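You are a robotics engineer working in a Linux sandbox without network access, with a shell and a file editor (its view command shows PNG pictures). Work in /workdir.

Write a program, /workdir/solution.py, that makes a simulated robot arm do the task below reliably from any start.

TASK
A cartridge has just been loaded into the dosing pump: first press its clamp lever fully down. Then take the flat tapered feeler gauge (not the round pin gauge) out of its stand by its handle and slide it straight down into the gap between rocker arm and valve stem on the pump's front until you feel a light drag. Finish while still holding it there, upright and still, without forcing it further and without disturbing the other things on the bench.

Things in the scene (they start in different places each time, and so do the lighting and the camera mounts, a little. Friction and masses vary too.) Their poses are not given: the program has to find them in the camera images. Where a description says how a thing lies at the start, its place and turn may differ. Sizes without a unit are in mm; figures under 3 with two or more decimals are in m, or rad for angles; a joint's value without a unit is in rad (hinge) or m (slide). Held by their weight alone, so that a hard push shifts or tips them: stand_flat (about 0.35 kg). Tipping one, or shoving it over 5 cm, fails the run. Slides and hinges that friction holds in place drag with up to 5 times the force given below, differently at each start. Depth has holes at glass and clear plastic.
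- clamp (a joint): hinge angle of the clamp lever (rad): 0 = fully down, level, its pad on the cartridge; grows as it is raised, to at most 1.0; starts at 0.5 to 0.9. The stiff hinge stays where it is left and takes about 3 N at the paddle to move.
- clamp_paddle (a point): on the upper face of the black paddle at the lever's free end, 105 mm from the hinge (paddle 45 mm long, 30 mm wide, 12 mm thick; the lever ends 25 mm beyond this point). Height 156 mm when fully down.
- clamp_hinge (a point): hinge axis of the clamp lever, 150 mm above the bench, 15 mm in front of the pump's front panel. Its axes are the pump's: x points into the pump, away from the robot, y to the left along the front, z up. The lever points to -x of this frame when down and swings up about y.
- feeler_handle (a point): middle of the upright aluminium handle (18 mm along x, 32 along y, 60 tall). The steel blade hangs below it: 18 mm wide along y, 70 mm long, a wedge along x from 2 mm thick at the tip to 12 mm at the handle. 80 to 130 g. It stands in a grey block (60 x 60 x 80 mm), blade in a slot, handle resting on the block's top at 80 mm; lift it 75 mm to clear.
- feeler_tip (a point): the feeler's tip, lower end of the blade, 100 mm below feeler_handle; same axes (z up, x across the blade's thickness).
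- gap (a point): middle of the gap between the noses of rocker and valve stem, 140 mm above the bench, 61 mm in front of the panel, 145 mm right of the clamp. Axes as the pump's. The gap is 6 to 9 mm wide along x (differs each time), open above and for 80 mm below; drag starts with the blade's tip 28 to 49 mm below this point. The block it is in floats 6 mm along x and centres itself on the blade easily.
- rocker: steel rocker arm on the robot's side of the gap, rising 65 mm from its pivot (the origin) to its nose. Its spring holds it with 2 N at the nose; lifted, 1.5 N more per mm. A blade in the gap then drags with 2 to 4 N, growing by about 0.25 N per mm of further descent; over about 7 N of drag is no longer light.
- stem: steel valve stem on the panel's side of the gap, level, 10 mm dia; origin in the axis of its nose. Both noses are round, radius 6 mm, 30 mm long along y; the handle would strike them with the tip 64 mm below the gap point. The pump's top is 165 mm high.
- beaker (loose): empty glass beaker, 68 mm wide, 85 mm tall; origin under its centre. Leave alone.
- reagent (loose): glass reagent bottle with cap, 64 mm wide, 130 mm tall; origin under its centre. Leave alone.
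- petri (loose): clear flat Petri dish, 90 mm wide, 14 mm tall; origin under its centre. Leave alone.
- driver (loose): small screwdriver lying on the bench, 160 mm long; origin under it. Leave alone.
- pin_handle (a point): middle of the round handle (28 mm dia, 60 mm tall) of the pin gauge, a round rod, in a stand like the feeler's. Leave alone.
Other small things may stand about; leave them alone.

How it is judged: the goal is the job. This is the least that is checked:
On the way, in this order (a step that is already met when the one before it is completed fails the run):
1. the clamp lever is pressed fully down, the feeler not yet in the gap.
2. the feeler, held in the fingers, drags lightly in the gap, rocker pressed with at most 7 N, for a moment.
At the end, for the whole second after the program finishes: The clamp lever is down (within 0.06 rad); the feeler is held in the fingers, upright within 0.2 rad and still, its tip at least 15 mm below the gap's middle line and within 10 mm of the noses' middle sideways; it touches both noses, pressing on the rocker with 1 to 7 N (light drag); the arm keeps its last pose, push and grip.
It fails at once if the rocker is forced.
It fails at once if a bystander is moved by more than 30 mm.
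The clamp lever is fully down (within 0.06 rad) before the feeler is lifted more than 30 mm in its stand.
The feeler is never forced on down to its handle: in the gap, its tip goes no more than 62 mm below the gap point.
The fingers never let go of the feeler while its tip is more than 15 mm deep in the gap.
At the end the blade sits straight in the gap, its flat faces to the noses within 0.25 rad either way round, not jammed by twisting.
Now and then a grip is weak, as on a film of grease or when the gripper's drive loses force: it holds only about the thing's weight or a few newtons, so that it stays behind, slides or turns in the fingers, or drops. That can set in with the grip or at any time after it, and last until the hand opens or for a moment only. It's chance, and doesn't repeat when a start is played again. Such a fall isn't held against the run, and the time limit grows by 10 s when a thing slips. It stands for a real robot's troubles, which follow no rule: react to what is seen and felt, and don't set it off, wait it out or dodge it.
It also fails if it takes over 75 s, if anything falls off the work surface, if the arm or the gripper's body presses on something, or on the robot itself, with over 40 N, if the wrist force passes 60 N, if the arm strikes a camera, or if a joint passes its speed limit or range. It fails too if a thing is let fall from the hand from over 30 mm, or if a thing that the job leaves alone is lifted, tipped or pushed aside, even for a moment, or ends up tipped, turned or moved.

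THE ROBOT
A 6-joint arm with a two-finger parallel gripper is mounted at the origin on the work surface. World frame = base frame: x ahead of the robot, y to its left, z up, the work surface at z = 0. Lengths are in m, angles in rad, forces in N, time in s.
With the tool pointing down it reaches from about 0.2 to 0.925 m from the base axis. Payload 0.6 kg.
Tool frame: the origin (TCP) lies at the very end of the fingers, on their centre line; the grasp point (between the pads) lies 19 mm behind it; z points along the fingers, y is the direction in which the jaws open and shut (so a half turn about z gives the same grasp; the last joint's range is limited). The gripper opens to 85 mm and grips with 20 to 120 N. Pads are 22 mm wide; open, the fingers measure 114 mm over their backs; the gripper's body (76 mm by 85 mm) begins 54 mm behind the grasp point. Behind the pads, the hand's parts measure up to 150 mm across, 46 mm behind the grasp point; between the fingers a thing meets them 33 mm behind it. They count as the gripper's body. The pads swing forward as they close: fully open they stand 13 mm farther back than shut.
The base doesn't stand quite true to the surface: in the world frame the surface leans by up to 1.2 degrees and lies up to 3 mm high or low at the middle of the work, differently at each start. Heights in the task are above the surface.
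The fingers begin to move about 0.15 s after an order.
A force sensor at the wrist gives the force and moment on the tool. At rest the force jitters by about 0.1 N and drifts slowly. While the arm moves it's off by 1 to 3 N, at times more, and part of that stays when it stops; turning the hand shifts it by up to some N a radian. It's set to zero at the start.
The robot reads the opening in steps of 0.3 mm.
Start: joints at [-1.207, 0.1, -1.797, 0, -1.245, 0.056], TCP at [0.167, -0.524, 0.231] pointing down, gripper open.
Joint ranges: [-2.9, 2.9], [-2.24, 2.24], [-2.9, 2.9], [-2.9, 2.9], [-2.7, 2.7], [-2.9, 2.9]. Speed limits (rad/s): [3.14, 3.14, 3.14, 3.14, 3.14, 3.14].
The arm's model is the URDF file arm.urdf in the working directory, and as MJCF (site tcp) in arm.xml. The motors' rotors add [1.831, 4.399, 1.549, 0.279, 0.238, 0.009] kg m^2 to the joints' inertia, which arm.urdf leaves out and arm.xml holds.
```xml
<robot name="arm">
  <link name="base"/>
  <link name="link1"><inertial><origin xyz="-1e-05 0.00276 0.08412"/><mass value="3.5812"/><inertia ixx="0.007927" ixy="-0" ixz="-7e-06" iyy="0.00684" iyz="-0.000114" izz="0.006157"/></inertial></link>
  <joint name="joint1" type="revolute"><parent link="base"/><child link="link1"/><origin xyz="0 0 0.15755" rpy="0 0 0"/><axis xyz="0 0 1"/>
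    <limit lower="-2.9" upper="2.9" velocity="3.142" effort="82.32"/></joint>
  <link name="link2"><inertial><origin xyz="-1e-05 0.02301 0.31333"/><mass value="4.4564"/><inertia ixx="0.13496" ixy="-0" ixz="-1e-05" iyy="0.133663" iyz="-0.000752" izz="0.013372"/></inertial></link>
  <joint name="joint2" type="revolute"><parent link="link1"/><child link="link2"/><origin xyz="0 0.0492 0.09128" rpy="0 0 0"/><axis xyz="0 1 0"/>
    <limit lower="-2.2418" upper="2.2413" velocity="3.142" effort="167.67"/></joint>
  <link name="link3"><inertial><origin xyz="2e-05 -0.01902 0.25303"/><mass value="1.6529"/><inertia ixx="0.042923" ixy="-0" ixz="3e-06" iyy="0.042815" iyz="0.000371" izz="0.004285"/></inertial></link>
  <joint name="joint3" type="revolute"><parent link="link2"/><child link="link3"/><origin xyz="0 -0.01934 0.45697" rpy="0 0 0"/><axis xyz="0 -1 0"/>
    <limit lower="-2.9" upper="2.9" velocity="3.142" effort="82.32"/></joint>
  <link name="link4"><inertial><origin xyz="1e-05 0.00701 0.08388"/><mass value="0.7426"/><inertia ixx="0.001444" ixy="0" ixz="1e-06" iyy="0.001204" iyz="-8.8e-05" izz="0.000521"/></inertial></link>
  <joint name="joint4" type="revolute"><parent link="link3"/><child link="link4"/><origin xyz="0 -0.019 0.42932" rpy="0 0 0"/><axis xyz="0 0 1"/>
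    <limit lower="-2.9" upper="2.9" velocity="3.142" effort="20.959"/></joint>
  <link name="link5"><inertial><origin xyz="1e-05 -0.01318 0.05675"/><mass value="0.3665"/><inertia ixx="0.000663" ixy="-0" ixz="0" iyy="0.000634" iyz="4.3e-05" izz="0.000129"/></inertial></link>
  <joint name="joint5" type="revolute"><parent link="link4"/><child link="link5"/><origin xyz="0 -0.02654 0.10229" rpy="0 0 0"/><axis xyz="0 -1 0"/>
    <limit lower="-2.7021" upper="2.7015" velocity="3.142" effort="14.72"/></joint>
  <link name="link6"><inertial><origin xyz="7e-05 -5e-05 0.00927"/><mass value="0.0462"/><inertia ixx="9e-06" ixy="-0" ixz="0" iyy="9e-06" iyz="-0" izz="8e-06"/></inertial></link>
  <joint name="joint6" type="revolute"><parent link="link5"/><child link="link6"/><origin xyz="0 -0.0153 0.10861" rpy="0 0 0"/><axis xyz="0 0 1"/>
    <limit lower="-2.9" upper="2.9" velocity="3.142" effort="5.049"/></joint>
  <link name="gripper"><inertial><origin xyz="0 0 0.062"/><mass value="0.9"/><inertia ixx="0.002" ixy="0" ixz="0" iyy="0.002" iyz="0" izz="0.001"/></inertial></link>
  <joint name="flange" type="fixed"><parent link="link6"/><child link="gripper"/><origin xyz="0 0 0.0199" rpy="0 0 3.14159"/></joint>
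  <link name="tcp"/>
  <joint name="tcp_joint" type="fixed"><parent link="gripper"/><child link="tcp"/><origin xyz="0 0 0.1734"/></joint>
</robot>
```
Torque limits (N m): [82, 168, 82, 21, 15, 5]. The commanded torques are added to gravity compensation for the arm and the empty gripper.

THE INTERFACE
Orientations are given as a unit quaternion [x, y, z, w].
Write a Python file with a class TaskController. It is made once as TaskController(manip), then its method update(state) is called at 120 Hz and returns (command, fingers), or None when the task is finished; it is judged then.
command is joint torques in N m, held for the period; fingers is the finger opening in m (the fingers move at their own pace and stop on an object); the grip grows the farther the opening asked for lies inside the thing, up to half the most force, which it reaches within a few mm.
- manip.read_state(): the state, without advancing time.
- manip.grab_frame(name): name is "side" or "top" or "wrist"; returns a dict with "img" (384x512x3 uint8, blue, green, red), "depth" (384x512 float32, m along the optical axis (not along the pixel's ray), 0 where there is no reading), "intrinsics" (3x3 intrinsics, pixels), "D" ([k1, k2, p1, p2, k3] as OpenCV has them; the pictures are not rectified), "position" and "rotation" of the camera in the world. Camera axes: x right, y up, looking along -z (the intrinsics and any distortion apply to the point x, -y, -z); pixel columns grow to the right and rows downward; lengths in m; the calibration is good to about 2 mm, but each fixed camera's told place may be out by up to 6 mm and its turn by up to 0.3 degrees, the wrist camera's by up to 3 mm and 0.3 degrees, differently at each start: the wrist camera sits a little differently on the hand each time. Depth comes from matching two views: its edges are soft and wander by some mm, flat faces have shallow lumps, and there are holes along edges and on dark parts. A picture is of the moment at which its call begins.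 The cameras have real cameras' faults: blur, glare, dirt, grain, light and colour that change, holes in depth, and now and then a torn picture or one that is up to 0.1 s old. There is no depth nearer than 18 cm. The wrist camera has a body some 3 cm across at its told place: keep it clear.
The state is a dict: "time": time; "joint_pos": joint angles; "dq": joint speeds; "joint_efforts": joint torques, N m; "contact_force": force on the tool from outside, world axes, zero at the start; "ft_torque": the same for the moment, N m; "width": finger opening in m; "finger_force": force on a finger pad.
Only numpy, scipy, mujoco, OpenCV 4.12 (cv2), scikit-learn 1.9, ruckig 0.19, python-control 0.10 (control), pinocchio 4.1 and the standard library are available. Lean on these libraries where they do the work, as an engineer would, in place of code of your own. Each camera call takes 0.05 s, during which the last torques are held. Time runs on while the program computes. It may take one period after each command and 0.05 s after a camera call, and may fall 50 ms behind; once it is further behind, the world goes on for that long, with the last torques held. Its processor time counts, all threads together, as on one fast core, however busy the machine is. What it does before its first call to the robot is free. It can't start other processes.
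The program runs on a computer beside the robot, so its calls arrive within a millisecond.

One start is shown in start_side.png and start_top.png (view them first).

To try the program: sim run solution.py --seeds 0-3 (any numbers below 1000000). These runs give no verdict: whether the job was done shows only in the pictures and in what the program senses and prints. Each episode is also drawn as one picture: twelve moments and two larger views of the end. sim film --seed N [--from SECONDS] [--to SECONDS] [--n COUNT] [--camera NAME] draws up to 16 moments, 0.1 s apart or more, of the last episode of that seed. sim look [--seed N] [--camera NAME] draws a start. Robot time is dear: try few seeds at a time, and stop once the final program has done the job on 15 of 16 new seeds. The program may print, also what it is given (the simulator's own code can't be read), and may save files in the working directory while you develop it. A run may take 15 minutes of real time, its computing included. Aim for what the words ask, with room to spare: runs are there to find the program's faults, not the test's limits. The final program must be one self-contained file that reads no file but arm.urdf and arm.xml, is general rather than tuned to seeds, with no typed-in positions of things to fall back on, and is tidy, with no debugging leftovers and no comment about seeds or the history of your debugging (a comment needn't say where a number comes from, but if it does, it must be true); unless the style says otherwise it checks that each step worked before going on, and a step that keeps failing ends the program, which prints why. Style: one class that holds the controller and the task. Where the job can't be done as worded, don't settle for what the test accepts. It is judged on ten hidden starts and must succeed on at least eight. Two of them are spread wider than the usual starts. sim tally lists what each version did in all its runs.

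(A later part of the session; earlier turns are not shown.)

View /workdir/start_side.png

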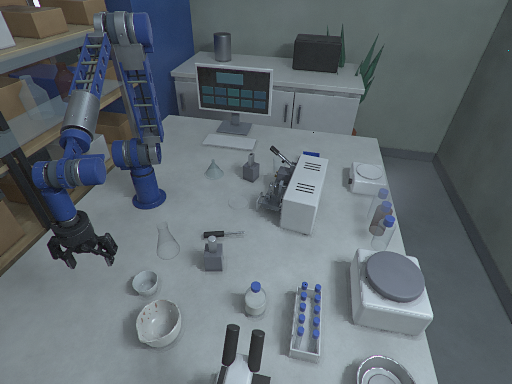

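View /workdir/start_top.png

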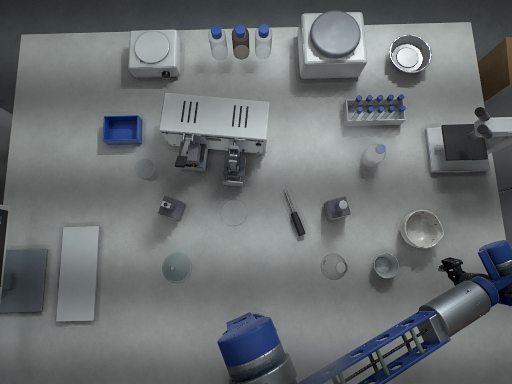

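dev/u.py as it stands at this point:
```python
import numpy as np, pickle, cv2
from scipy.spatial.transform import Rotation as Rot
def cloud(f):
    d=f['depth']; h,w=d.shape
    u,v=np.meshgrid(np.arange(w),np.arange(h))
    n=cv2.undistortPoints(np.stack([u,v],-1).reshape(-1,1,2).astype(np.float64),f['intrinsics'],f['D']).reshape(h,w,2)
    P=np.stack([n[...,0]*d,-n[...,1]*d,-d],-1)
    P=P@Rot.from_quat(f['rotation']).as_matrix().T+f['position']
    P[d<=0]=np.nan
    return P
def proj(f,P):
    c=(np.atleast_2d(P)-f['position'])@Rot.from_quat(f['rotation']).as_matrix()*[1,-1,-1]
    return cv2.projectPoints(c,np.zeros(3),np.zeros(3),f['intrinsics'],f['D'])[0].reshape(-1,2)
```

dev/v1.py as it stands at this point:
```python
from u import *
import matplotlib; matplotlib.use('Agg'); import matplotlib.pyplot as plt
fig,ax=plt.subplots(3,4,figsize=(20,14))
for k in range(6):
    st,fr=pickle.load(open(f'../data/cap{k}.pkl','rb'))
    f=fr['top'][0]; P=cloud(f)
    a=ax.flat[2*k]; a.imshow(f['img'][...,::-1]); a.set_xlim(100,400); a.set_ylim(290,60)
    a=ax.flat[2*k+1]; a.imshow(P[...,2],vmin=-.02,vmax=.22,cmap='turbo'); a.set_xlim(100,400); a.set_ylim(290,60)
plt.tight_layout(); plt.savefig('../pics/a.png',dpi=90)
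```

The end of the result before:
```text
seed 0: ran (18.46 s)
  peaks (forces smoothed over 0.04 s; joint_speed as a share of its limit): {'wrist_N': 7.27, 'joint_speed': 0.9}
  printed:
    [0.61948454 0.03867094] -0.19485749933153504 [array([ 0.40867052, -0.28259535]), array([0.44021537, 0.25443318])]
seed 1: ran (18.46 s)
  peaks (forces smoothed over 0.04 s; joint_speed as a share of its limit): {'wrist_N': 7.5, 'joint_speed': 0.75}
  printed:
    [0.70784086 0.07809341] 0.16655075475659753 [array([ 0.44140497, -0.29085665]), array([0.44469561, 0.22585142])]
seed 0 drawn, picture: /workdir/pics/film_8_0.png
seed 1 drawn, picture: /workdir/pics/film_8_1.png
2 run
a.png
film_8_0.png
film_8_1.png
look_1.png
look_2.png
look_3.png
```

```bash
cd /workdir/dev; cat > v3.py <<'E'
from u import *
import sys
import matplotlib; matplotlib.use('Agg'); import matplotlib.pyplot as plt
log,fr=pickle.load(open(f'../data/ex{sys.argv[1]}.pkl','rb'))
fig,ax=plt.subplots(4,3,figsize=(20,20))
for k,f in enumerate(fr[1::2]):
    ax[k//3*2,k%3].imshow(f['img'][...,::-1]); ax[k//3*2+1,k%3].imshow(cloud(f)[...,2],vmin=-.02,vmax=.22,cmap='turbo')
plt.tight_layout(); plt.savefig('../pics/a.png',dpi=95)
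L=np.array(log); t=L[:,0]
fig,ax=plt.subplots(5,1,figsize=(18,14))
ax[0].plot(t,(L[:,1:7]-L[:,7:13])*1e3); ax[1].plot(t,L[:,19:25]); ax[2].plot(t,L[:,25:28]); ax[3].plot(t,(L[:,31:34]-L[:,34:37])*1e3); ax[4].plot(t,L[:,37:43])
for a in ax:a.grid()
plt.tight_layout(); plt.savefig('../pics/b.png',dpi=90)
E
python3 v3.py 0
```

View /workdir/pics/a.png

View /workdir/pics/b.png

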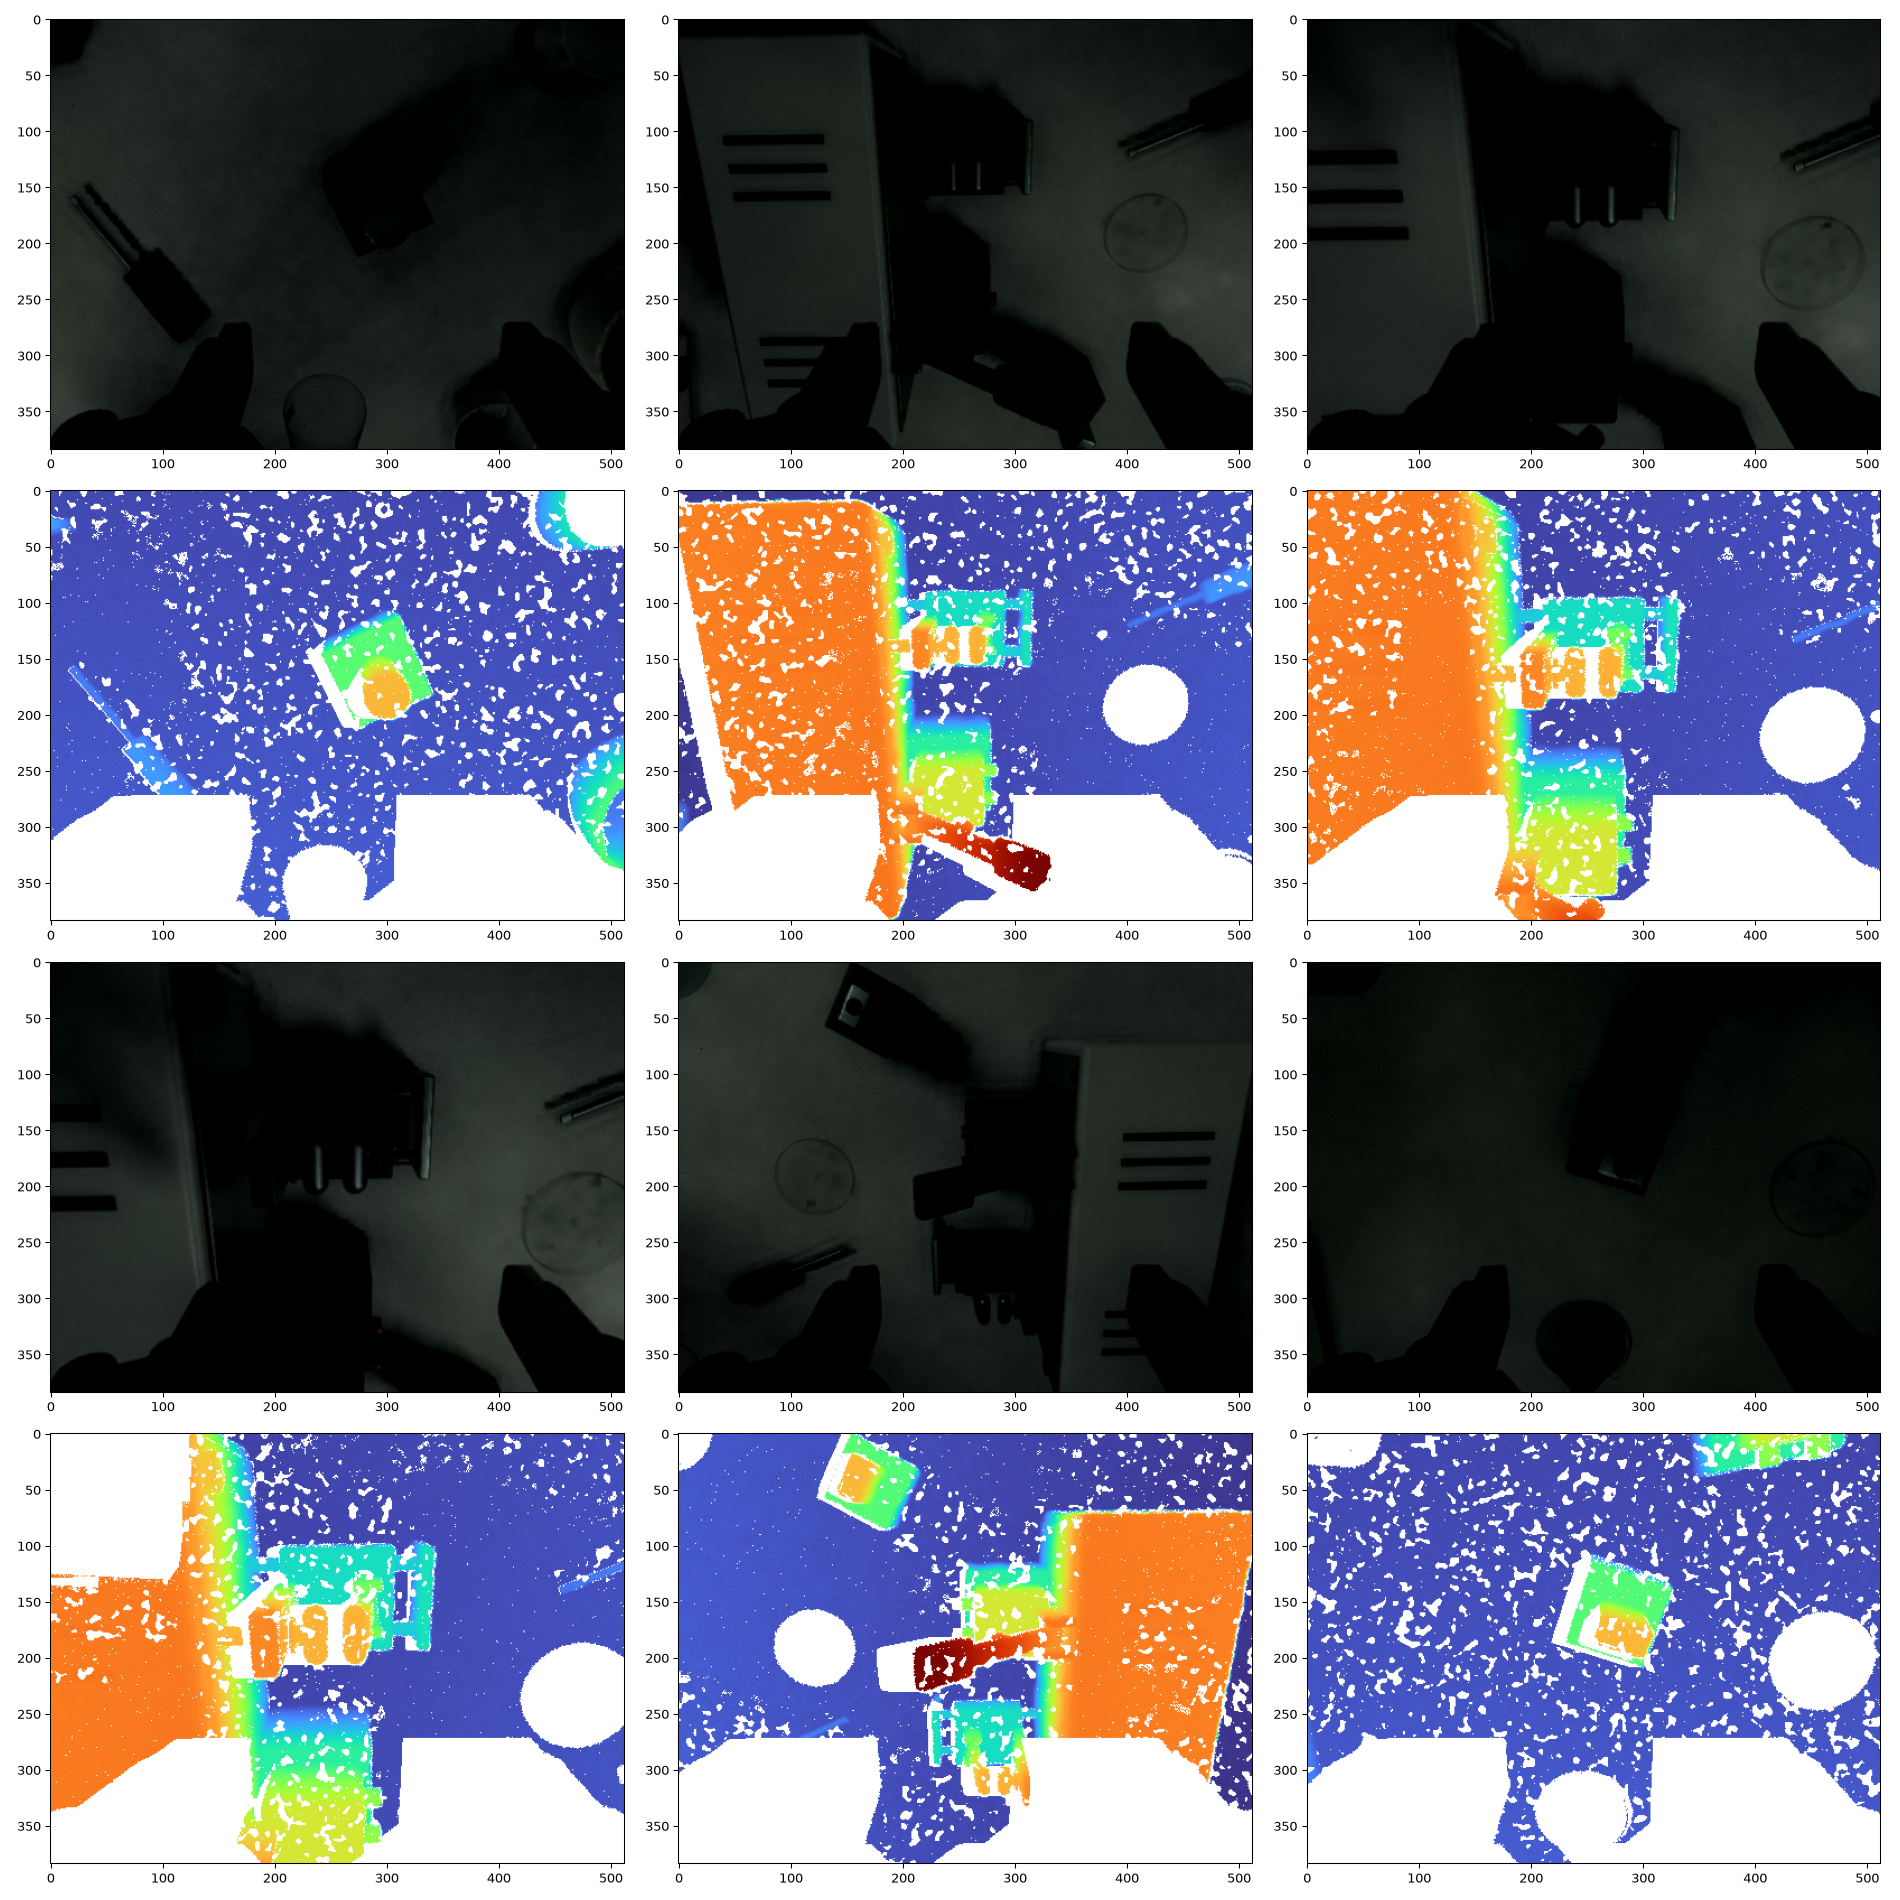

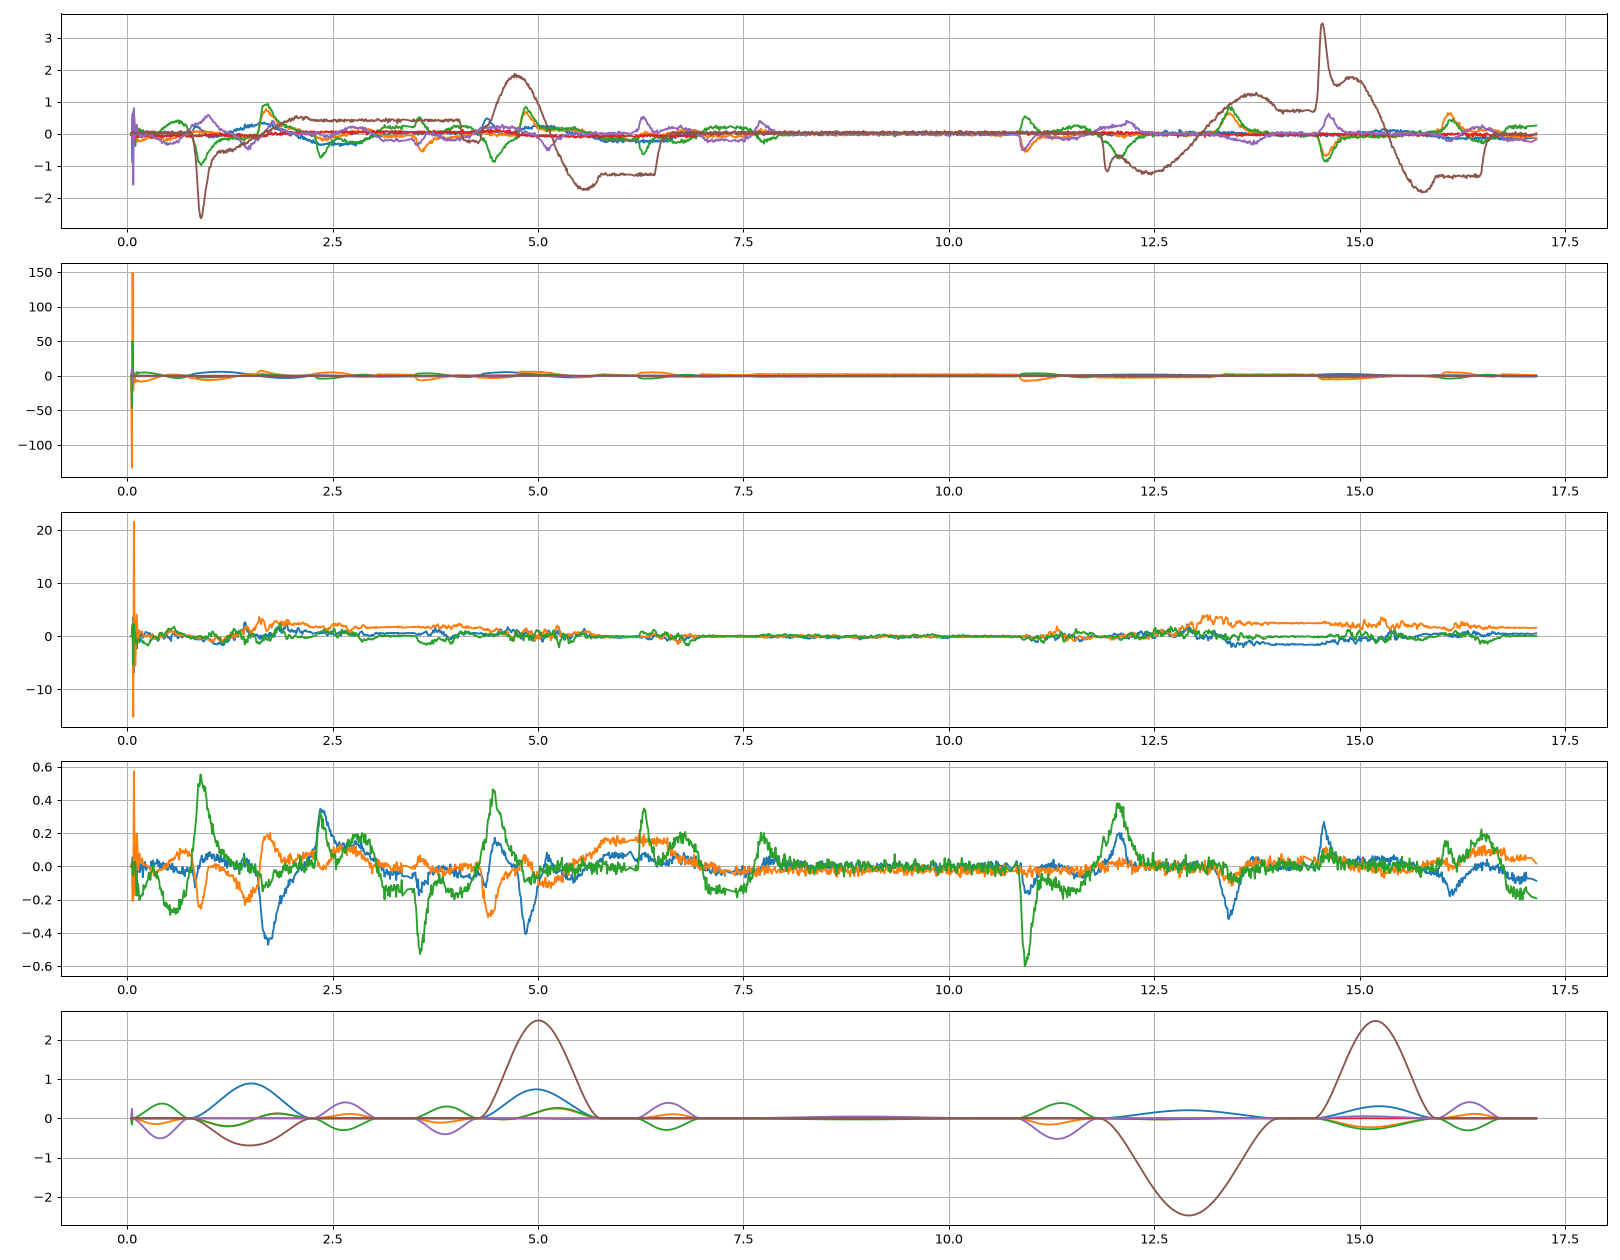

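```bash
cd /workdir/dev; python3 v3.py 1; cat > v4.py <<'E'
from u import *
import sys
import matplotlib; matplotlib.use('Agg'); import matplotlib.pyplot as plt
fig,ax=plt.subplots(4,3,figsize=(22,20))
for k,(C,yaw) in enumerate([([0.61948454,0.03867094],-0.19485),([0.70784086,0.07809341],0.16655)]):
  log,fr=pickle.load(open(f'../data/ex{k}.pkl','rb'))
  R=Rot.from_euler('z',yaw).as_matrix()
  def pts(names):
    P=np.concatenate([cloud(f).reshape(-1,3) for f in fr if f['name'] in names]); P=P[np.isfinite(P[:,0])]
    p=P[P[:,2]<.03]; A=np.c_[p[:,:2],np.ones(len(p))]; m=np.ones(len(p),bool)
    for t in(.02,.01,.004,.003): c=np.linalg.lstsq(A[m],p[m,2],rcond=None)[0]; m=abs(p[:,2]-A@c)<t
    print(names,c,c@[*C,1],(p[:,2]-A@c)[m].std())
    n=np.r_[-c[:2],1]; n/=np.linalg.norm(n); x=R[:,0]-n*(n@R[:,0]); x/=np.linalg.norm(x); F=np.c_[x,np.cross(n,x),n]
    return (P-[*C,c@[*C,1]])@F*1000
  P=np.concatenate([pts(['g0']),pts(['c0'])]); P=P[P[:,2]>20]; P=P[np.argsort(P[:,2])]
  a=ax[2*k,0]; a.scatter(P[:,0],P[:,1],c=P[:,2],s=1,cmap='turbo',vmin=20,vmax=220); a.set_xlim(-240,100); a.set_ylim(-190,190); a.grid()
  Q=P[(P[:,1]>60)&(P[:,1]<95)]; a=ax[2*k,1]; a.scatter(Q[:,0],Q[:,2],s=.3); a.set_xlim(-220,-20); a.set_ylim(60,260); a.grid()
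  P=pts(['g1']); P=P[np.argsort(P[:,2])]
  a=ax[2*k,2]; a.scatter(P[:,0],P[:,1],c=P[:,2],s=6,cmap='turbo',vmin=100,vmax=170); a.set_xlim(-180,-50); a.set_ylim(-130,0); a.grid()
  for j,nm in enumerate(['g0','g1','g2']):
    P=pts([nm]); Q=P[(P[:,1]>-82)&(P[:,1]<-58)]; a=ax[2*k+1,j]; a.scatter(Q[:,0],Q[:,2],s=1); a.set_xlim(-170,-50); a.set_ylim(50,170); a.grid()
plt.tight_layout(); plt.savefig('../pics/b.png',dpi=90)
E
python3 v4.py
```

View /workdir/pics/a.png

View /workdir/pics/b.png

```text
['g0'] [-0.01510389  0.00105735  0.0068059 ] -0.002509837122551023 0.0009566785669098556
['c0'] [-0.018769   -0.00340075  0.00907354] -0.002685076212819569 0.0009829491351619533
['g1'] [-0.01479522  0.00140335  0.0068105 ] -0.0023006448516424095 0.0008360420903415038
['g0'] [-0.01510389  0.00105735  0.0068059 ] -0.002509837122551023 0.0009566785669098556
['g1'] [-0.01479522  0.00140335  0.0068105 ] -0.0023006448516424095 0.0008360420903415038
['g2'] [-0.0149026   0.00135319  0.00693064] -0.0022489625159423697 0.0007934666078859427
['g0'] [0.00485651 0.0115965  0.00157194] 0.005915183654552952 0.000950872909205944
['c0'] [-0.00596644  0.01035744  0.00706971] 0.00365526826235752 0.0009715747997714051
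['g1'] [0.00531416 0.01180887 0.00139216] 0.006075930982552382 0.0008400441973824587
['g0'] [0.00485651 0.0115965  0.00157194] 0.005915183654552952 0.000950872909205944
['g1'] [0.00531416 0.01180887 0.00139216] 0.006075930982552382 0.0008400441973824587
['g2'] [0.00510431 0.01181252 0.001469  ] 0.006004518712658024 0.0007924000197823872
```

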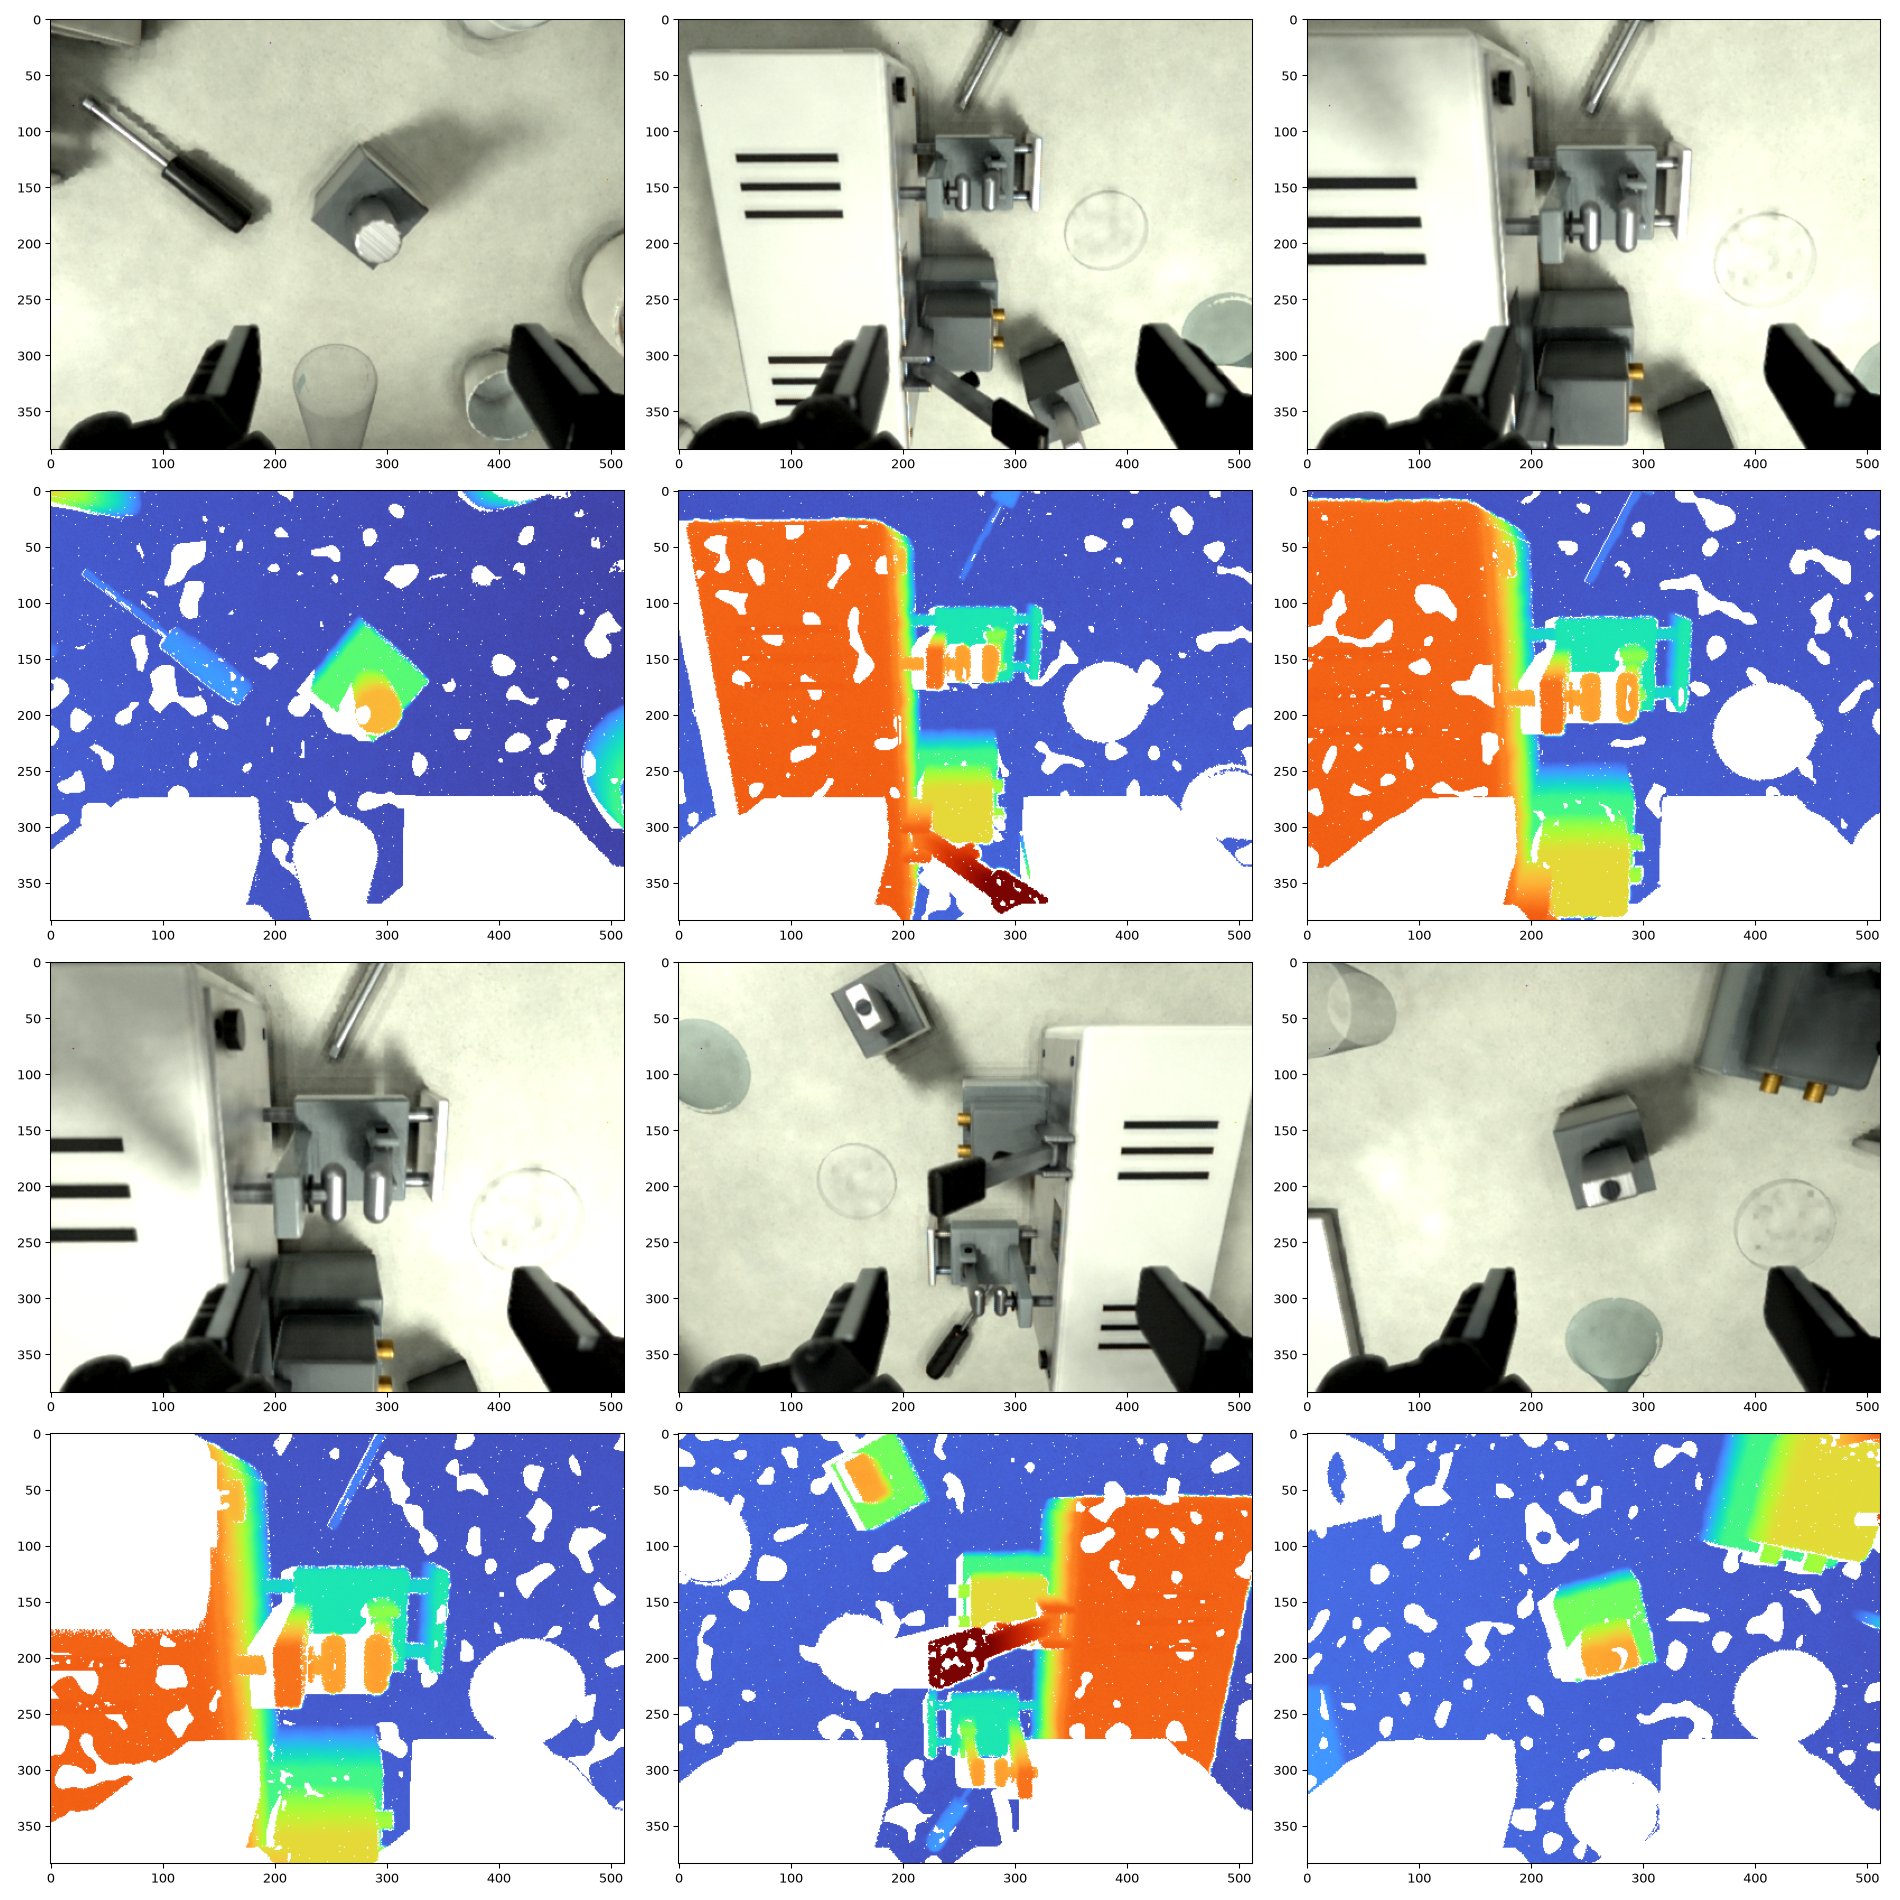

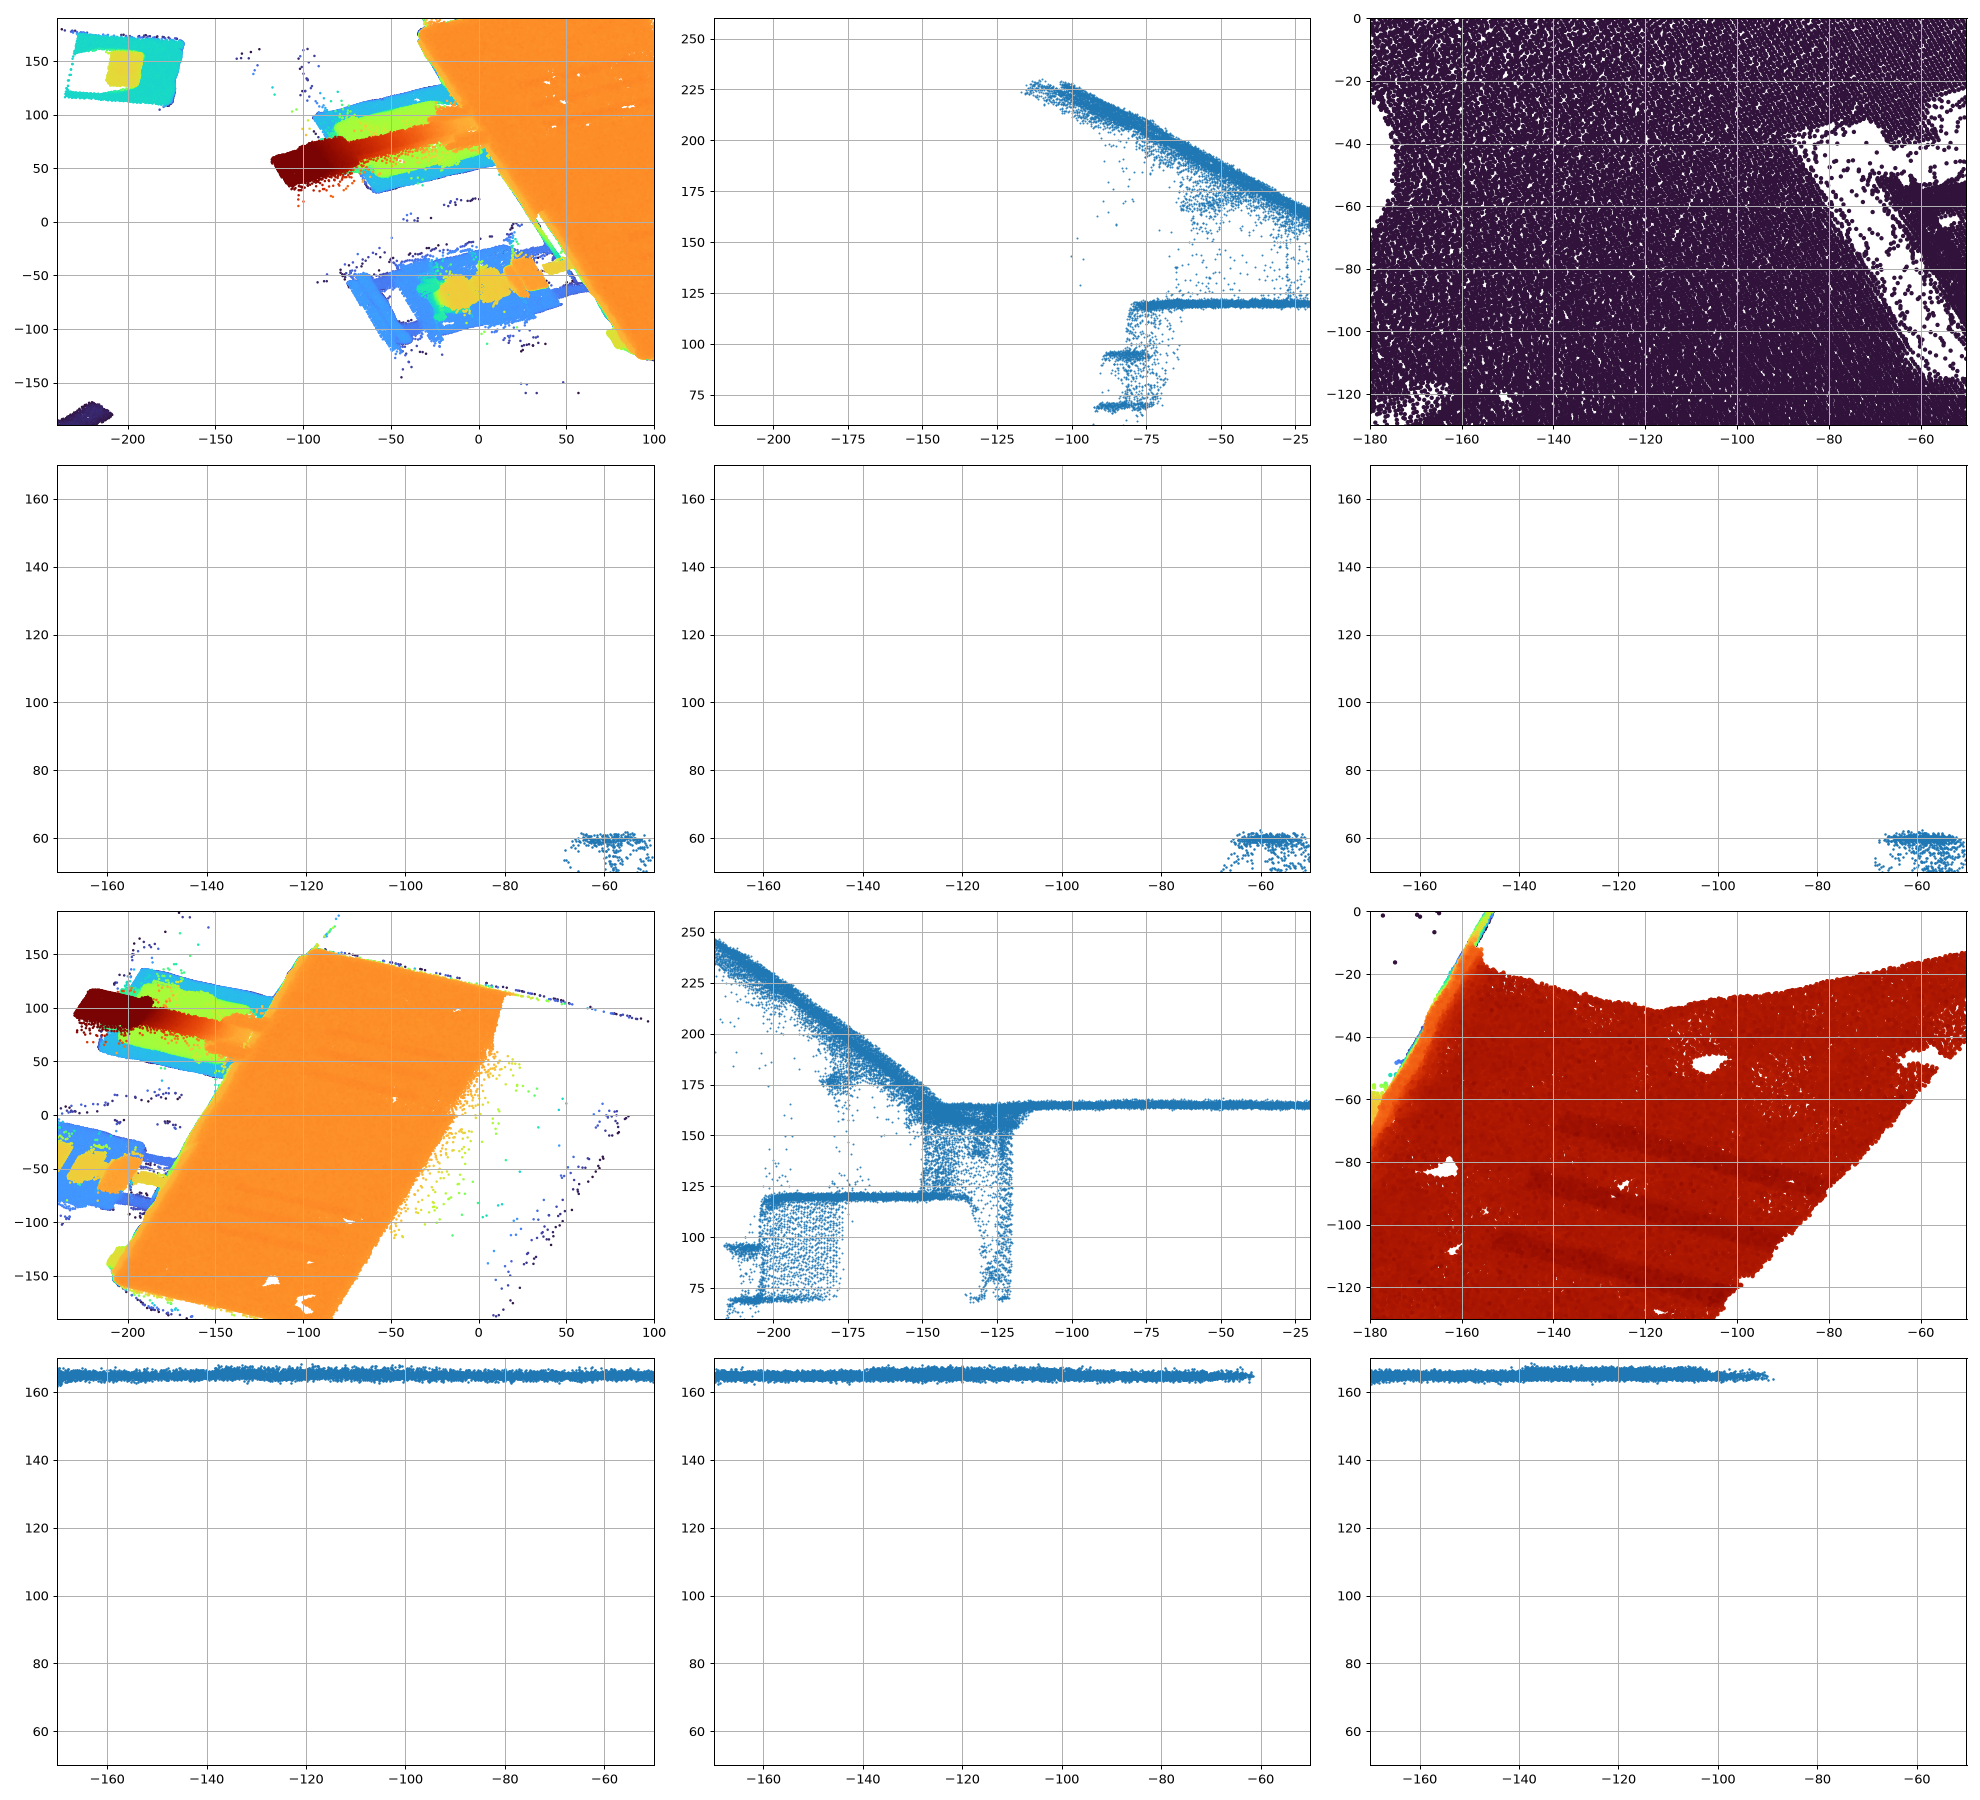

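```bash
cd /workdir/dev; sed -i "s/ex{k}.pkl/ex{1-k}.pkl/" v4.py; python3 v4.py >/dev/null
```

View /workdir/pics/b.png

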